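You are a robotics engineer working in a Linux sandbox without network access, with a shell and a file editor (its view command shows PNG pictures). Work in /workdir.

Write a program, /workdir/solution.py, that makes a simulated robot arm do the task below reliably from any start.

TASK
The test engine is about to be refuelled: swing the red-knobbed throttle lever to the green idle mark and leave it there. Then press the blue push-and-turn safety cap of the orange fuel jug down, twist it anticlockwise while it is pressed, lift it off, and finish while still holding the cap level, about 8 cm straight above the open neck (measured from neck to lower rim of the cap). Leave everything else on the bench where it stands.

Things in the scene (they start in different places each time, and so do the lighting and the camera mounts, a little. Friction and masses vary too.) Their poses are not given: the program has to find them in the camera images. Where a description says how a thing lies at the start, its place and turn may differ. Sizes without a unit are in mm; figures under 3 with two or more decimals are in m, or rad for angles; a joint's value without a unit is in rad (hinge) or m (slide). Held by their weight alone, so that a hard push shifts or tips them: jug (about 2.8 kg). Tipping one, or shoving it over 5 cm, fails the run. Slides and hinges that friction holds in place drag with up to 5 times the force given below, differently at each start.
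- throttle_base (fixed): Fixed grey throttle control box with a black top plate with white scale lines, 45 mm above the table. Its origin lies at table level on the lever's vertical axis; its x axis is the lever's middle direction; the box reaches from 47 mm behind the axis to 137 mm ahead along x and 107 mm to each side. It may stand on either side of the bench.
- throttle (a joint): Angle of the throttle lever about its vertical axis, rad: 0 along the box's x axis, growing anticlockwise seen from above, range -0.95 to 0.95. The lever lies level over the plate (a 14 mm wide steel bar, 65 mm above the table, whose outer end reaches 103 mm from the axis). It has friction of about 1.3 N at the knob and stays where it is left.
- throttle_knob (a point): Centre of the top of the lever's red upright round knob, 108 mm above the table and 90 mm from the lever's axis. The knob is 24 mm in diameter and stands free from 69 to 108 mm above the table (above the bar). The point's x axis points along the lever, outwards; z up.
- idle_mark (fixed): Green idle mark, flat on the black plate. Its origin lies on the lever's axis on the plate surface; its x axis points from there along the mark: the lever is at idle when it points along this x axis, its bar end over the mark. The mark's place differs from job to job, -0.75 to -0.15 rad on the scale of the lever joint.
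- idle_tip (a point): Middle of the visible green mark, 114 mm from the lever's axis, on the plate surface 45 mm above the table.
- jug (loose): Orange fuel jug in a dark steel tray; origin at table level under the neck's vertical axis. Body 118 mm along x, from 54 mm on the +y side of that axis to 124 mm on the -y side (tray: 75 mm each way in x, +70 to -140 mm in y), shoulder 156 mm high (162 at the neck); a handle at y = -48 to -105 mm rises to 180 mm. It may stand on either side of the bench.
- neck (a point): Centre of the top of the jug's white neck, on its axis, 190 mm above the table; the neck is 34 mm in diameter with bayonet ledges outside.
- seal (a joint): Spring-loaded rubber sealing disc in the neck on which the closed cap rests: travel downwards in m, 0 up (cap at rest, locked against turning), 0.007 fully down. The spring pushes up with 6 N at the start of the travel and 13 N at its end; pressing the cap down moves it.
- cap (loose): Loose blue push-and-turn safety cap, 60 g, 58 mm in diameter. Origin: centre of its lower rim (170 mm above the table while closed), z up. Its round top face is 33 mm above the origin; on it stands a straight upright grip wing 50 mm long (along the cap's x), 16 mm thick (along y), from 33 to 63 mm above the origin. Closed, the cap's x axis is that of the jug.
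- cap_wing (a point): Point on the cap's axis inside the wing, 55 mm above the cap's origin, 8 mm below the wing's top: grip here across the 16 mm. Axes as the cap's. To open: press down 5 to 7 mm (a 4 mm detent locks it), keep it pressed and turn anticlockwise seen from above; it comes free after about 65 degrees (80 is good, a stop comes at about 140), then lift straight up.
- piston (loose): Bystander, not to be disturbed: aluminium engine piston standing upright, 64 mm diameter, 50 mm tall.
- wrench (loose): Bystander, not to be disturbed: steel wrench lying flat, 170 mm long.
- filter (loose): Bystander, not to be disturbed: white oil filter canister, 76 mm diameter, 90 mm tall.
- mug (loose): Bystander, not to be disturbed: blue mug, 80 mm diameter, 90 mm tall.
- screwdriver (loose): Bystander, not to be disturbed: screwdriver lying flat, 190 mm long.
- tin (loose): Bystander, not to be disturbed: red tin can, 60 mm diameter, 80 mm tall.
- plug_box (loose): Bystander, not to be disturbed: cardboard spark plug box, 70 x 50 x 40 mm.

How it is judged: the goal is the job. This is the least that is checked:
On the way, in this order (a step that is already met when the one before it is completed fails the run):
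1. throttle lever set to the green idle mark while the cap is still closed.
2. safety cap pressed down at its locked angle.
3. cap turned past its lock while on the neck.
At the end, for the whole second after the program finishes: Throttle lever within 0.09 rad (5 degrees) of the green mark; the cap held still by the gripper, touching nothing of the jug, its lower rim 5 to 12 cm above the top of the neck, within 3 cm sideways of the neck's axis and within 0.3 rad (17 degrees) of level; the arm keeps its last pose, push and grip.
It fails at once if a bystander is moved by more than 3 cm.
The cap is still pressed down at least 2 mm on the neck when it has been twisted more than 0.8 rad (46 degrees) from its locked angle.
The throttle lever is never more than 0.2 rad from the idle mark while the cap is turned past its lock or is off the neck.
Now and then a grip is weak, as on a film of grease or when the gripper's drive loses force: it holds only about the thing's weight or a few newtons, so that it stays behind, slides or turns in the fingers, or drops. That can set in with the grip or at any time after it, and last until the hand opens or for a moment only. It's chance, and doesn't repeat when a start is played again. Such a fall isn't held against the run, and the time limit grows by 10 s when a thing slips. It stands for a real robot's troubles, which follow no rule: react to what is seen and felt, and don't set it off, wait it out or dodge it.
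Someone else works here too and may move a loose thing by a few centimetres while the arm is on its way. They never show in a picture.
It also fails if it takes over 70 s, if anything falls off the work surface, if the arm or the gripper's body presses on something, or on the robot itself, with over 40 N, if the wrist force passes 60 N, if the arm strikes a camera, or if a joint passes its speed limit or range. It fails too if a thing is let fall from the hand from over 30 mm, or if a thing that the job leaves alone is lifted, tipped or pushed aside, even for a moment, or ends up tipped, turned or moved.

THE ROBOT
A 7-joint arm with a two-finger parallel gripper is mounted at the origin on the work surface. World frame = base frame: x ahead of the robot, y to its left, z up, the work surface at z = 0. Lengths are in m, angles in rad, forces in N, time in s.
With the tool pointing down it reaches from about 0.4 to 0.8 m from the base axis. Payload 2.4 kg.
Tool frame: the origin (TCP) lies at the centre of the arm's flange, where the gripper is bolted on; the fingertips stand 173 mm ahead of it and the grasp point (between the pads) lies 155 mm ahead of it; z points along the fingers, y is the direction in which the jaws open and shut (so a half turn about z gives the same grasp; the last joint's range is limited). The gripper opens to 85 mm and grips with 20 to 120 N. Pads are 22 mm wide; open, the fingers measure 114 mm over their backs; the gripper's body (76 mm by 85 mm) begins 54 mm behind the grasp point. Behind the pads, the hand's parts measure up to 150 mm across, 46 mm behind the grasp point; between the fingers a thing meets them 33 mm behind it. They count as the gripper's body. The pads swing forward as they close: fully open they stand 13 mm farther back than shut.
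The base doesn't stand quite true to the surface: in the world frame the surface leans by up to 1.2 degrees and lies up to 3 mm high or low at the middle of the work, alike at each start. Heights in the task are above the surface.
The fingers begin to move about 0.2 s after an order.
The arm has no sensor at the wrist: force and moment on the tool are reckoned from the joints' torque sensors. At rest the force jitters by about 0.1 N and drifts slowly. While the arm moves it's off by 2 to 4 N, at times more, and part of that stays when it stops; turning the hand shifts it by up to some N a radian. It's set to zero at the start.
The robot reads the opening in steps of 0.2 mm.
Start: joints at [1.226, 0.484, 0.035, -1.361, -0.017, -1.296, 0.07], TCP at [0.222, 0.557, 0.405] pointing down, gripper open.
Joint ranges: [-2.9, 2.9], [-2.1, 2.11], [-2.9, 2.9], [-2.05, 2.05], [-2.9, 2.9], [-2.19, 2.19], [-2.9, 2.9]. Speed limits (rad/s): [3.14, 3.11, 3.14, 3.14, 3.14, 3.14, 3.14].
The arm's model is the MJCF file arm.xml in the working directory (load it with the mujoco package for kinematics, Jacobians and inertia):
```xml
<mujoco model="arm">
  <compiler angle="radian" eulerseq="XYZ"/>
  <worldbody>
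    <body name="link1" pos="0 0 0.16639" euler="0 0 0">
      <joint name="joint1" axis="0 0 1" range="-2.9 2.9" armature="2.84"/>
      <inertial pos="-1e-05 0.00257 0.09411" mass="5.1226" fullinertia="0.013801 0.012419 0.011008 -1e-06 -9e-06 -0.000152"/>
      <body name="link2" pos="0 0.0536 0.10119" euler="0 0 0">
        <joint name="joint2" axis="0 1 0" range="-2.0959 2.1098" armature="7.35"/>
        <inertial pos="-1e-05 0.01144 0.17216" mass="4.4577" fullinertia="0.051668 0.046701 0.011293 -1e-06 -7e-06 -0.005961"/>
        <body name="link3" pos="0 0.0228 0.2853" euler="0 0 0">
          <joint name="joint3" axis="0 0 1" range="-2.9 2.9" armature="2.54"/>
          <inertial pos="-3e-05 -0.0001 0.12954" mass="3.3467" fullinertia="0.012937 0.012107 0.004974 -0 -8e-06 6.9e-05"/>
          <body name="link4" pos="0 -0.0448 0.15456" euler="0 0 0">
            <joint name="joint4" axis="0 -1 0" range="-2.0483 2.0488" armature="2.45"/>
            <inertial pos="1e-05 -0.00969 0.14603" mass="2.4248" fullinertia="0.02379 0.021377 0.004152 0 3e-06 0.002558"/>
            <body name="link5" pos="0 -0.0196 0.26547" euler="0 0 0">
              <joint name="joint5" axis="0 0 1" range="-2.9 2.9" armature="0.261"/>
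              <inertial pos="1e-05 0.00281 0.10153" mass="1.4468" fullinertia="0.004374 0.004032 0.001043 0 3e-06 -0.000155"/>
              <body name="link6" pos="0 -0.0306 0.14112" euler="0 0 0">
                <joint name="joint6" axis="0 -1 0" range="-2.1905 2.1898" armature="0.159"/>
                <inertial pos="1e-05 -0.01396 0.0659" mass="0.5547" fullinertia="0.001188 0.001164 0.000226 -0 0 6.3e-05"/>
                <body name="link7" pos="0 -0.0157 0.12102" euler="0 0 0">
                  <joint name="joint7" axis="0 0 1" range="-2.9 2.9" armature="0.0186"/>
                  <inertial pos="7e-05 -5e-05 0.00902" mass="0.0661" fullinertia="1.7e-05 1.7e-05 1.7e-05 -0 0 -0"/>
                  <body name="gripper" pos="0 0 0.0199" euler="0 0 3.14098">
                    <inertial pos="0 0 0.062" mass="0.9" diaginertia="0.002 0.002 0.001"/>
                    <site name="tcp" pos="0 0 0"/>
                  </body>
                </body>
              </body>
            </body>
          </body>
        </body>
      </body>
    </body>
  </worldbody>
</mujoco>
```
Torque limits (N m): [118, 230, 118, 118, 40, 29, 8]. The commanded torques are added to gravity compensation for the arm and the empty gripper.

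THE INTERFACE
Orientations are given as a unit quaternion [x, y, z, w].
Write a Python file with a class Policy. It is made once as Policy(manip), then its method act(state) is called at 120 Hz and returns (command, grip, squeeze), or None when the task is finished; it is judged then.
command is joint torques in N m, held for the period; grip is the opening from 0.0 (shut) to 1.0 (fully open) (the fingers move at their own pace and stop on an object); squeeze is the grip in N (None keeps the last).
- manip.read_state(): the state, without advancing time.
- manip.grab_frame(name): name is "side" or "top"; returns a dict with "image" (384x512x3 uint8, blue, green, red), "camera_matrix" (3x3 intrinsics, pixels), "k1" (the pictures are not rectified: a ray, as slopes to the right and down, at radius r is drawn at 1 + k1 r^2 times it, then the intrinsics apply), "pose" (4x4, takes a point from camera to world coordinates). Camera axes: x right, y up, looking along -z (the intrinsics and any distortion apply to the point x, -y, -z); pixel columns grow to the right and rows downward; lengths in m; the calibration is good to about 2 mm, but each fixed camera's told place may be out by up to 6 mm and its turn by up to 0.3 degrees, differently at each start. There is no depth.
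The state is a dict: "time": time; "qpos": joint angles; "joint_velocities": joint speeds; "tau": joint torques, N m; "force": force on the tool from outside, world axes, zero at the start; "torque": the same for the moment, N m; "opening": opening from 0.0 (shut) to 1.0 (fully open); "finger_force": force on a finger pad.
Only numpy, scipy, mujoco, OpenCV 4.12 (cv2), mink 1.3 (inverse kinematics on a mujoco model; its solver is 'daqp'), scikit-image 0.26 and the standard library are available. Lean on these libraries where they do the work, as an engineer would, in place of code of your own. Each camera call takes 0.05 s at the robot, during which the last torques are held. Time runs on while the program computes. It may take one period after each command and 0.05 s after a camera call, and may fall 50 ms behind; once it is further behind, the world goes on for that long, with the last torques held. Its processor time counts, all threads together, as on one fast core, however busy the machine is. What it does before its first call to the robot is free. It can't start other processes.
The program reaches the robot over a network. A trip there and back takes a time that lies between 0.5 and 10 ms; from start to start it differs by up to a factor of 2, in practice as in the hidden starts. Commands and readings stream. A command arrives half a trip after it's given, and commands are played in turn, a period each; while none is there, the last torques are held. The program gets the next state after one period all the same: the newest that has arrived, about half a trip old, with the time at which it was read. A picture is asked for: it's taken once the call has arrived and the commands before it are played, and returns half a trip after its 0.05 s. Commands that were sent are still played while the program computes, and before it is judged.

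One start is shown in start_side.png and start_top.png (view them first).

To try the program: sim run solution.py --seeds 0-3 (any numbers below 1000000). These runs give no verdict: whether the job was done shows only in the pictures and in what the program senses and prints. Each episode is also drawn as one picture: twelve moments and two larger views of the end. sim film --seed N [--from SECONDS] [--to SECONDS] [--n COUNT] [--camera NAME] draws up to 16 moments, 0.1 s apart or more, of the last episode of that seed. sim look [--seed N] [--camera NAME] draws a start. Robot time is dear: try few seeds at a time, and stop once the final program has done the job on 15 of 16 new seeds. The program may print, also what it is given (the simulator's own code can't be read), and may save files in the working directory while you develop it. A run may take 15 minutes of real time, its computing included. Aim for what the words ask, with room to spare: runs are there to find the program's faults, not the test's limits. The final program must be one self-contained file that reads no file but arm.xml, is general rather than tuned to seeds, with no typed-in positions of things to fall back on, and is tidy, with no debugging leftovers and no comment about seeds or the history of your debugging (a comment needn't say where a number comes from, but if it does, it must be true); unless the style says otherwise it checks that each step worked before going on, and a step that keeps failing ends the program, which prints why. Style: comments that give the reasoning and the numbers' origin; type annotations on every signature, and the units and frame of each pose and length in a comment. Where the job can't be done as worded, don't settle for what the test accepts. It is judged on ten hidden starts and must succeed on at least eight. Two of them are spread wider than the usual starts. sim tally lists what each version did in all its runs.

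View /workdir/start_side.png

View /workdir/start_top.png

```bash
cd /workdir; ls -la; cat arm.xml | head -5; sim --help; sim run --help; sim look --help; sim film --help; nproc; python -V
```

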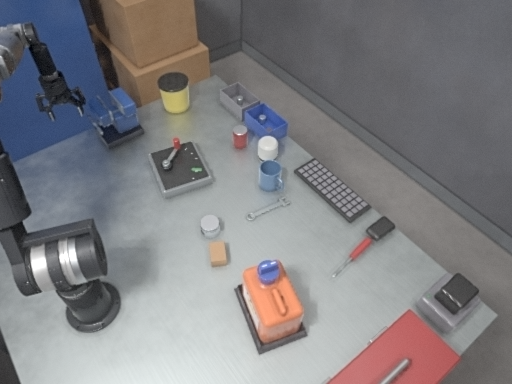

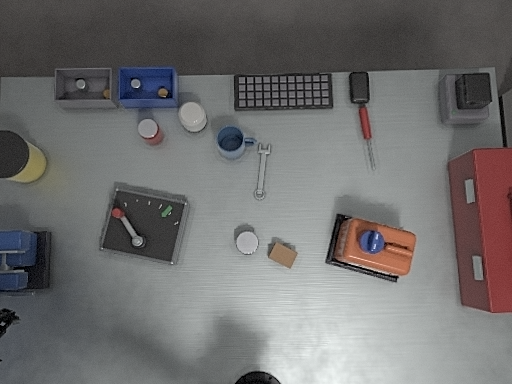

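```text
total 532
drwxr-xr-x  3 agent agent   4096 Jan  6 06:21 .
drwxr-xr-x 23 root  root    4096 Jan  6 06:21 ..
-rw-r--r--  1 agent agent   2402 Jan  1  1970 arm.xml
drwxr-xr-x  2 agent agent   4096 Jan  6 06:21 pics
-rw-r--r--  1 agent agent 254118 Jan  1  1970 start_side.png
-rw-r--r--  1 agent agent 268264 Jan  1  1970 start_top.png
<mujoco model="arm">
  <compiler angle="radian" eulerseq="XYZ"/>
  <worldbody>
    <body name="link1" pos="0 0 0.16639" euler="0 0 0">
      <joint name="joint1" axis="0 0 1" range="-2.9 2.9" armature="2.84"/>
usage: sim [-h] {run,look,film,tally} ...

positional arguments:
  {run,look,film,tally}

options:
  -h, --help            show this help message and exit
usage: sim run [-h] [--seeds SEEDS] [--film] program

positional arguments:
  program

options:
  -h, --help     show this help message and exit
  --seeds SEEDS
  --film
usage: sim look [-h] [--seed SEED] [--camera CAMERA]

options:
  -h, --help       show this help message and exit
  --seed SEED
  --camera CAMERA
usage: sim film [-h] [--seed SEED] [--from START] [--to STOP] [--n N]
                [--camera CAMERA]

options:
  -h, --help       show this help message and exit
  --seed SEED
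  --from START
  --to STOP
  --n N
  --camera CAMERA
4
Python 3.13.15
```

```bash
cd /workdir; mkdir -p data; cat > grab.py <<'E'
import pickle, time, os, numpy as np
class Policy:
    def __init__(s, m):
        s.m=m; s.n=0
        st=m.read_state(); print(st)
        fr={k:[m.grab_frame(k) for _ in range(3)] for k in("side","top")}
        i=len(os.listdir('data'))
        pickle.dump(fr,open(f'data/f{i:03d}.pkl','wb'))
        print(i)
        for k in fr:
            print(k,{a:b for a,b in fr[k][0].items() if a!='image'})
        print(m.read_state())
    def act(s,st):
        return None
E
time sim run grab.py --seeds 0-1; ls pics data
```

```bash
cd /workdir; time sim look --seed 2; sim tally; ls pics
```

```text
seed 0: ran (1.64 s)
  peaks (forces smoothed over 0.04 s; joint_speed as a share of its limit): {'wrist_N': 0.03, 'joint_speed': 0.0}
  printed:
    {'time': 0.0, 'qpos': array([ 1.22568156,  0.48552941,  0.03537326, -1.36186133, -0.01701286,
           -1.29649778,  0.07010561]), 'joint_velocities': array([-7.67618224e-04, -3.18141123e-04, -6.32372857e-04, -2.49311301e-05,
            3.59879833e-04,  1.17550018e-03,  1.16438473e-04]), 'tau': array([ 1.80895458e-01, -3.56658503e+01, -1.53522988e+00,  1.41393820e+01,
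           -6.09144663e-01, -3.88384701e-02,  2.54653788e-02]), 'force': array([0., 0., 0.]), 'torque': array([-0.00246701, -0.00159576, -0.00371078]), 'finger_force': 0.0, 'opening': 1.000152224824356}
    1
    side {'camera_matrix': array([[392.99854881,   0.        , 247.38125692],
           [  0.        , 392.99854881, 196.42341107],
           [  0.        ,   0.        ,   1.        ]]), 'k1': -0.02799284667289711, 'pose': array([[ 0.7878347 ,  0.46734836, -0.40112591,  0.05744568],
           [-0.61588397,  0.59977957, -0.51083403, -0.67298294],
           [ 0.00184968,  0.6494998 ,  0.76035952,  1.10290005],
           [ 0.        ,  0.        ,  0.        ,  1.        ]])}
    top {'camera_matrix': array([[444.63918167,   0.        , 258.64082416],
           [  0.        , 444.63918167, 190.13873278],
           [  0.        ,   0.        ,   1.        ]]), 'k1': 0.06125544308494237, 'pose': array([[-0.00726236,  0.98539622, -0.17012215,  0.36649735],
           [-0.99988653, -0.00940122, -0.01177036, -0.04649715],
           [-0.01319782,  0.17001737,  0.98535268,  1.27559059],
           [ 0.        ,  0.        ,  0.        ,  1.        ]])}
    {'time': 0.3417, 'qpos': array([ 1.22568548,  0.48553548,  0.03537304, -1.3618628 , -0.01701569,
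           -1.29649013,  0.07010665]), 'joint_velocities': array([-8.32190162e-05,  8.02497871e-04, -8.31318637e-04, -4.93924176e-05,
            3.09598716e-04, -3.34535138e-04, -4.12807925e-04]), 'tau': array([ 2.24299171e-01, -3.55600341e+01, -1.58484684e+00,  1.40611786e+01,
           -6.47212435e-01,  7.79255865e-03, -2.63578018e-03]), 'force': array([-0.0650234 , -0.02158831,  0.03605034]), 'torque': array([-0.01071144,  0.00020608,  0.00428764]), 'finger_force': 0.0, 'opening': 1.000152224824356}
seed 1: ran (1.64 s)
  peaks (forces smoothed over 0.04 s; joint_speed as a share of its limit): {'wrist_N': 0.03, 'joint_speed': 0.0}
  printed:
    {'time': 0.0, 'qpos': array([ 1.2256852 ,  0.48553275,  0.03536819, -1.36186495, -0.01701183,
           -1.29648815,  0.07009842]), 'joint_velocities': array([-6.56122788e-04, -3.49826359e-05,  8.22301655e-04,  6.34670402e-04,
            4.55588267e-04,  5.96751823e-04,  3.34878355e-04]), 'tau': array([ 1.84604532e-01, -3.56382513e+01, -1.52196202e+00,  1.41722356e+01,
           -5.84559793e-01, -2.82385070e-02,  2.50332522e-02]), 'force': array([0., 0., 0.]), 'torque': array([ 0.00366183, -0.00837811,  0.00247875]), 'finger_force': 0.0, 'opening': 1.000152224824356}
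    0
    side {'camera_matrix': array([[392.99854881,   0.        , 247.38125692],
           [  0.        , 392.99854881, 196.42341107],
           [  0.        ,   0.        ,   1.        ]]), 'k1': -0.02799284667289711, 'pose': array([[ 0.77053641,  0.49861817, -0.39705613,  0.05688936],
           [-0.63707266,  0.58262581, -0.50466384, -0.65887086],
           [-0.02029941,  0.64181546,  0.7665904 ,  1.11752653],
           [ 0.        ,  0.        ,  0.        ,  1.        ]])}
    top {'camera_matrix': array([[444.63918167,   0.        , 258.64082416],
           [  0.        , 444.63918167, 190.13873278],
           [  0.        ,   0.        ,   1.        ]]), 'k1': 0.06125544308494237, 'pose': array([[-0.01980231,  0.98371625, -0.17863426,  0.34881292],
           [-0.99961793, -0.02292618, -0.01543998, -0.03623908],
           [-0.01928396,  0.17826026,  0.98379439,  1.29665646],
           [ 0.        ,  0.        ,  0.        ,  1.        ]])}
    {'time': 0.3417, 'qpos': array([ 1.2256847 ,  0.48553237,  0.03536733, -1.36186492, -0.01701315,
           -1.29649081,  0.0701021 ]), 'joint_velocities': array([-1.37816975e-04, -7.90118510e-04,  2.06946368e-05,  4.41953687e-04,
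           -7.50639006e-05, -3.27147938e-04, -1.89222622e-04]), 'tau': array([ 2.19174870e-01, -3.56055446e+01, -1.51806087e+00,  1.40951874e+01,
           -6.05511453e-01, -2.45114084e-02,  9.21806971e-03]), 'force': array([ 0.04354666, -0.06289265,  0.07368718]), 'torque': array([ 0.00023933,  0.00031658, -0.00376363]), 'finger_force': 0.0, 'opening': 1.000152224824356}
2 run
data:
f000.pkl
f001.pkl

pics:

real	0m6.490s
user	0m0.035s
sys	0m0.017s
```

```text
picture: /workdir/pics/look_1.png
version 1, grab.py: 2 runs, on seeds 0-1; peak wrist force 0 N, highest fall 0 mm, largest shift of a thing to be left alone 0 mm
The program as it stands hasn't run.
look_1.png

real	0m3.107s
user	0m0.060s
sys	0m0.028s
```

```bash
cd /workdir; rm data/*; cat > grab.py <<'E'
import pickle, numpy as np
class Policy:
    def __init__(s, m):
        fr={k:[m.grab_frame(k) for _ in range(2)] for k in("side","top")}
        i=int(abs(fr['top'][0]['pose'][0,3])*1e8)%1000000
        pickle.dump(fr,open(f'data/t{i}.pkl','wb'))
        print('ID',i)
    def act(s,st):
        return None
E
sim run grab.py --seeds 0-19 > log.txt; python - <<'E'
import re,os
t=open('log.txt').read()
for s,i in re.findall(r'seed (\d+):.*?ID (\d+)',t,re.S): os.rename(f'data/t{i}.pkl',f'data/s{int(s):03d}.pkl')
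import pickle,cv2,numpy as np,glob
for cam in('top','side'):
  for b in range(2):
    ims=[pickle.load(open(f,'rb'))[cam][0]['image'] for f in sorted(glob.glob('data/s*'))][b*12:b*12+12]
    while len(ims)%4: ims.append(ims[0]*0)
    cv2.imwrite(f'pics/m_{cam}{b}.png',np.vstack([np.hstack(ims[i:i+4]) for i in range(0,len(ims),4)]))
E
ls data
```

View /workdir/pics/m_top0.png

View /workdir/pics/m_side0.png

```text
s000.pkl
s001.pkl
s002.pkl
s003.pkl
s004.pkl
s005.pkl
s006.pkl
s007.pkl
s008.pkl
s009.pkl
s010.pkl
s011.pkl
s012.pkl
s013.pkl
s014.pkl
s015.pkl
s016.pkl
s017.pkl
s018.pkl
s019.pkl
```

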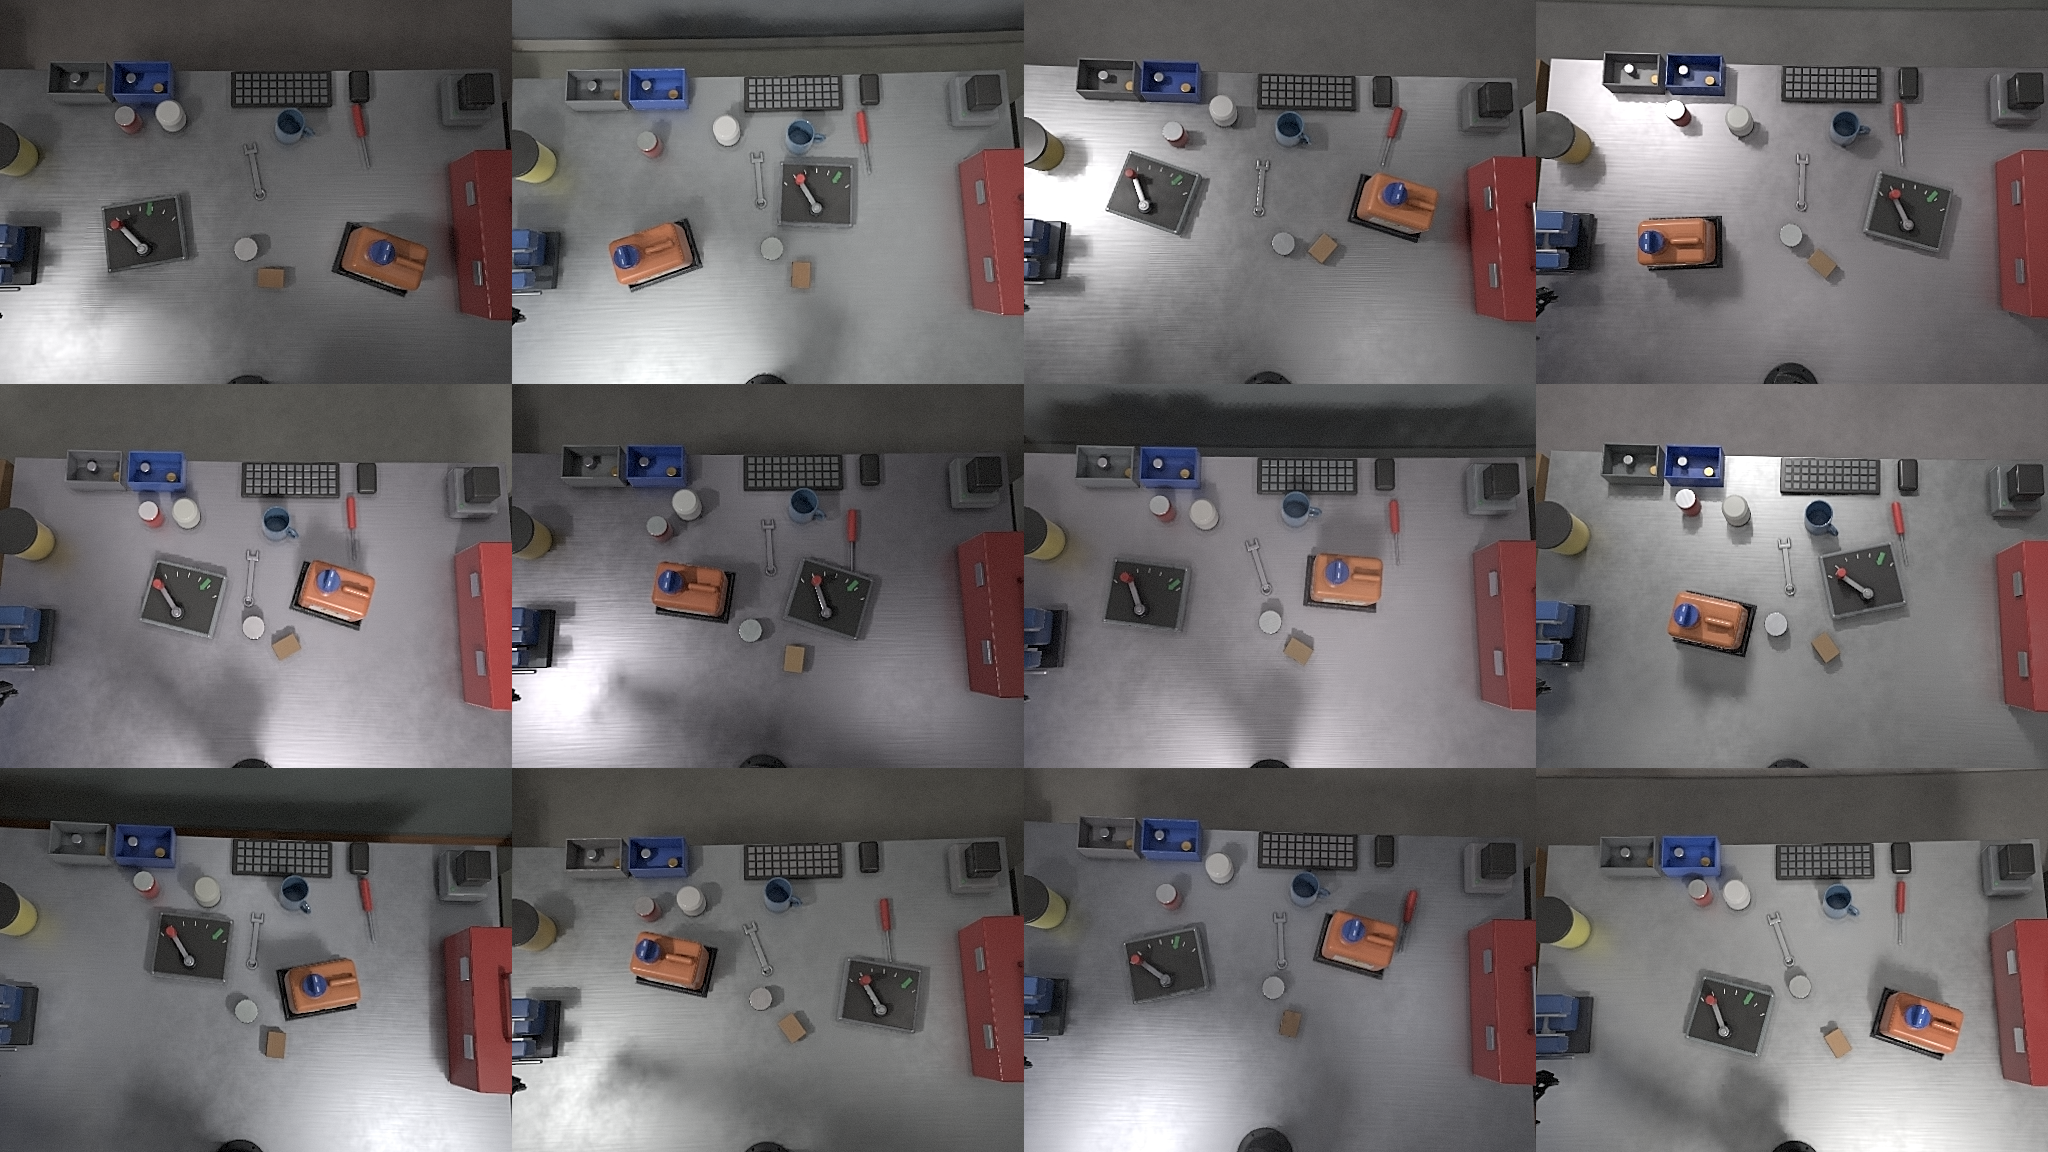

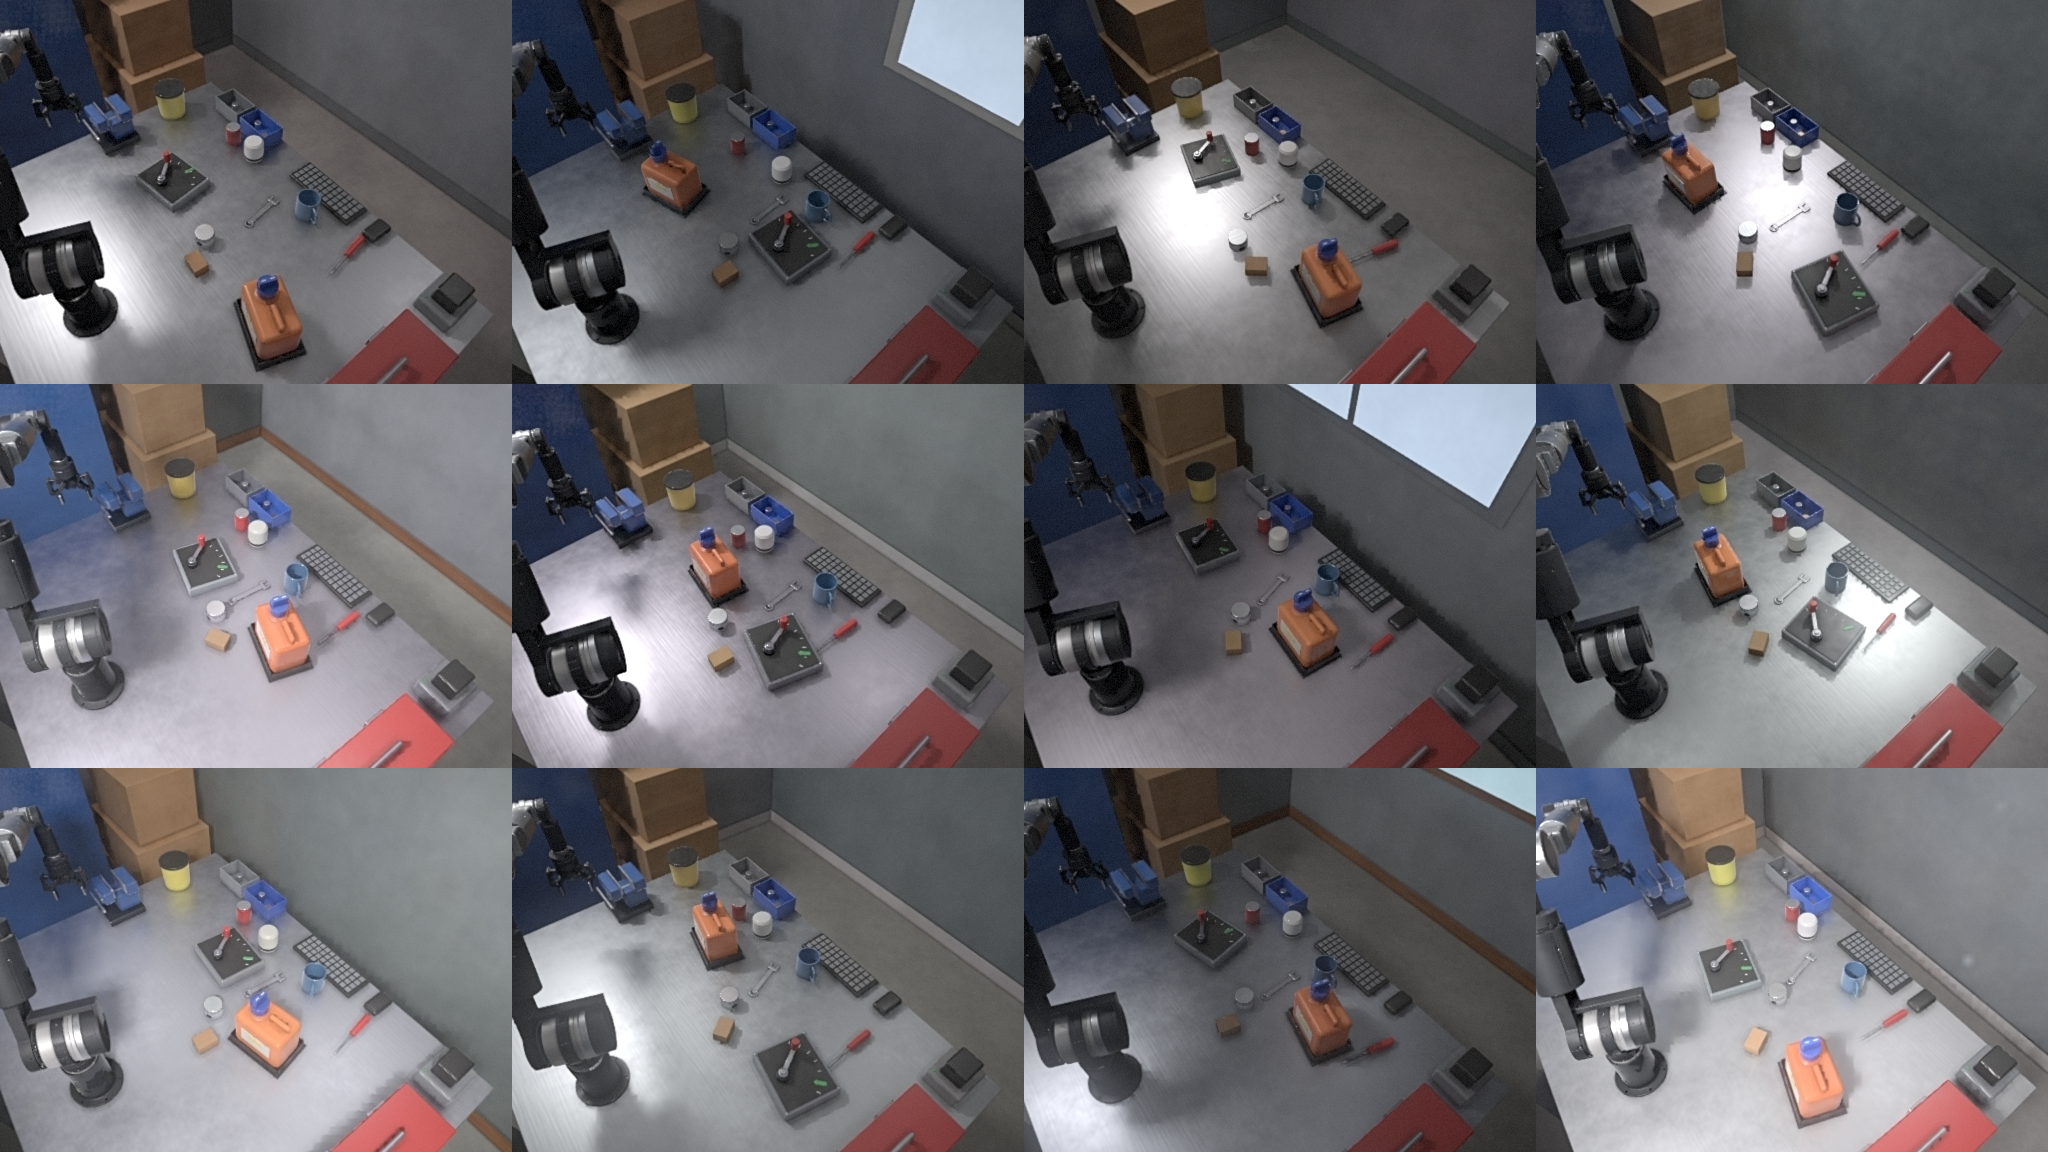

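```bash
cd /workdir; cat > vt.py <<'E'
import pickle,cv2,numpy as np,glob
def load(s): return pickle.load(open(f'data/s{s:03d}.pkl','rb'))
def proj(f,P):
    T=f['pose'];c=(np.asarray(P)-T[:3,3])@T[:3,:3]
    xy=np.stack([c[...,0]/-c[...,2],c[...,1]/c[...,2]],-1)
    xy=xy*(1+f['k1']*(xy**2).sum(-1,keepdims=True));K=f['camera_matrix']
    return xy*K[0,0]+K[:2,2]
def back(f,uv,z):
    K=f['camera_matrix'];d=(np.asarray(uv)-K[:2,2])/K[0,0];x=d.copy()
    for _ in range(6): x=d/(1+f['k1']*(x@x))
    r=f['pose'][:3,:3]@[x[0],-x[1],-1];o=f['pose'][:3,3]
    return o+r*(z-o[2])/r[2]
def crop(f,P,h=48,s=5):
    u,v=proj(f,P).round().astype(int)
    im=cv2.copyMakeBorder(f['image'],h,h,h,h,0)
    return cv2.resize(im[v:v+2*h,u:u+2*h],None,fx=s,fy=s,interpolation=cv2.INTER_CUBIC)
E
python - <<'E'
from vt import *
A=[];B=[]
for s in range(8):
    d=load(s);t=d['top'][0];h=cv2.cvtColor(t['image'],cv2.COLOR_BGR2HSV)
    def big(m):
        n,l,st,c=cv2.connectedComponentsWithStats(m);return c[1+st[1:,4].argmax()]
    g=back(t,big(cv2.inRange(h,(50,80,50),(80,255,255))),.045)+[-.06,.02,0]
    j=back(t,big(cv2.inRange(h,(6,120,80),(16,255,255))),.156)+[0,.02,0]
    A+=[crop(t,g,50,5),crop(d['side'][0],g,50,5)];B+=[crop(t,j,50,5),crop(d['side'][0],j,50,5)]
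    print(g,j)
for n,L in(('a',A),('b',B)): cv2.imwrite(f'pics/z{n}.png',np.vstack([np.hstack(L[i:i+4]) for i in range(0,16,4)]))
E
```

View /workdir/pics/za.png

View /workdir/pics/zb.png

```text
Traceback (most recent call last):
  File "<stdin>", line 7, in <module>
  File "<stdin>", line 6, in big
ValueError: attempt to get argmax of an empty sequence
```

```text
The path /workdir/pics/za.png does not exist. Please provide a valid path.
```

```text
The path /workdir/pics/zb.png does not exist. Please provide a valid path.
```

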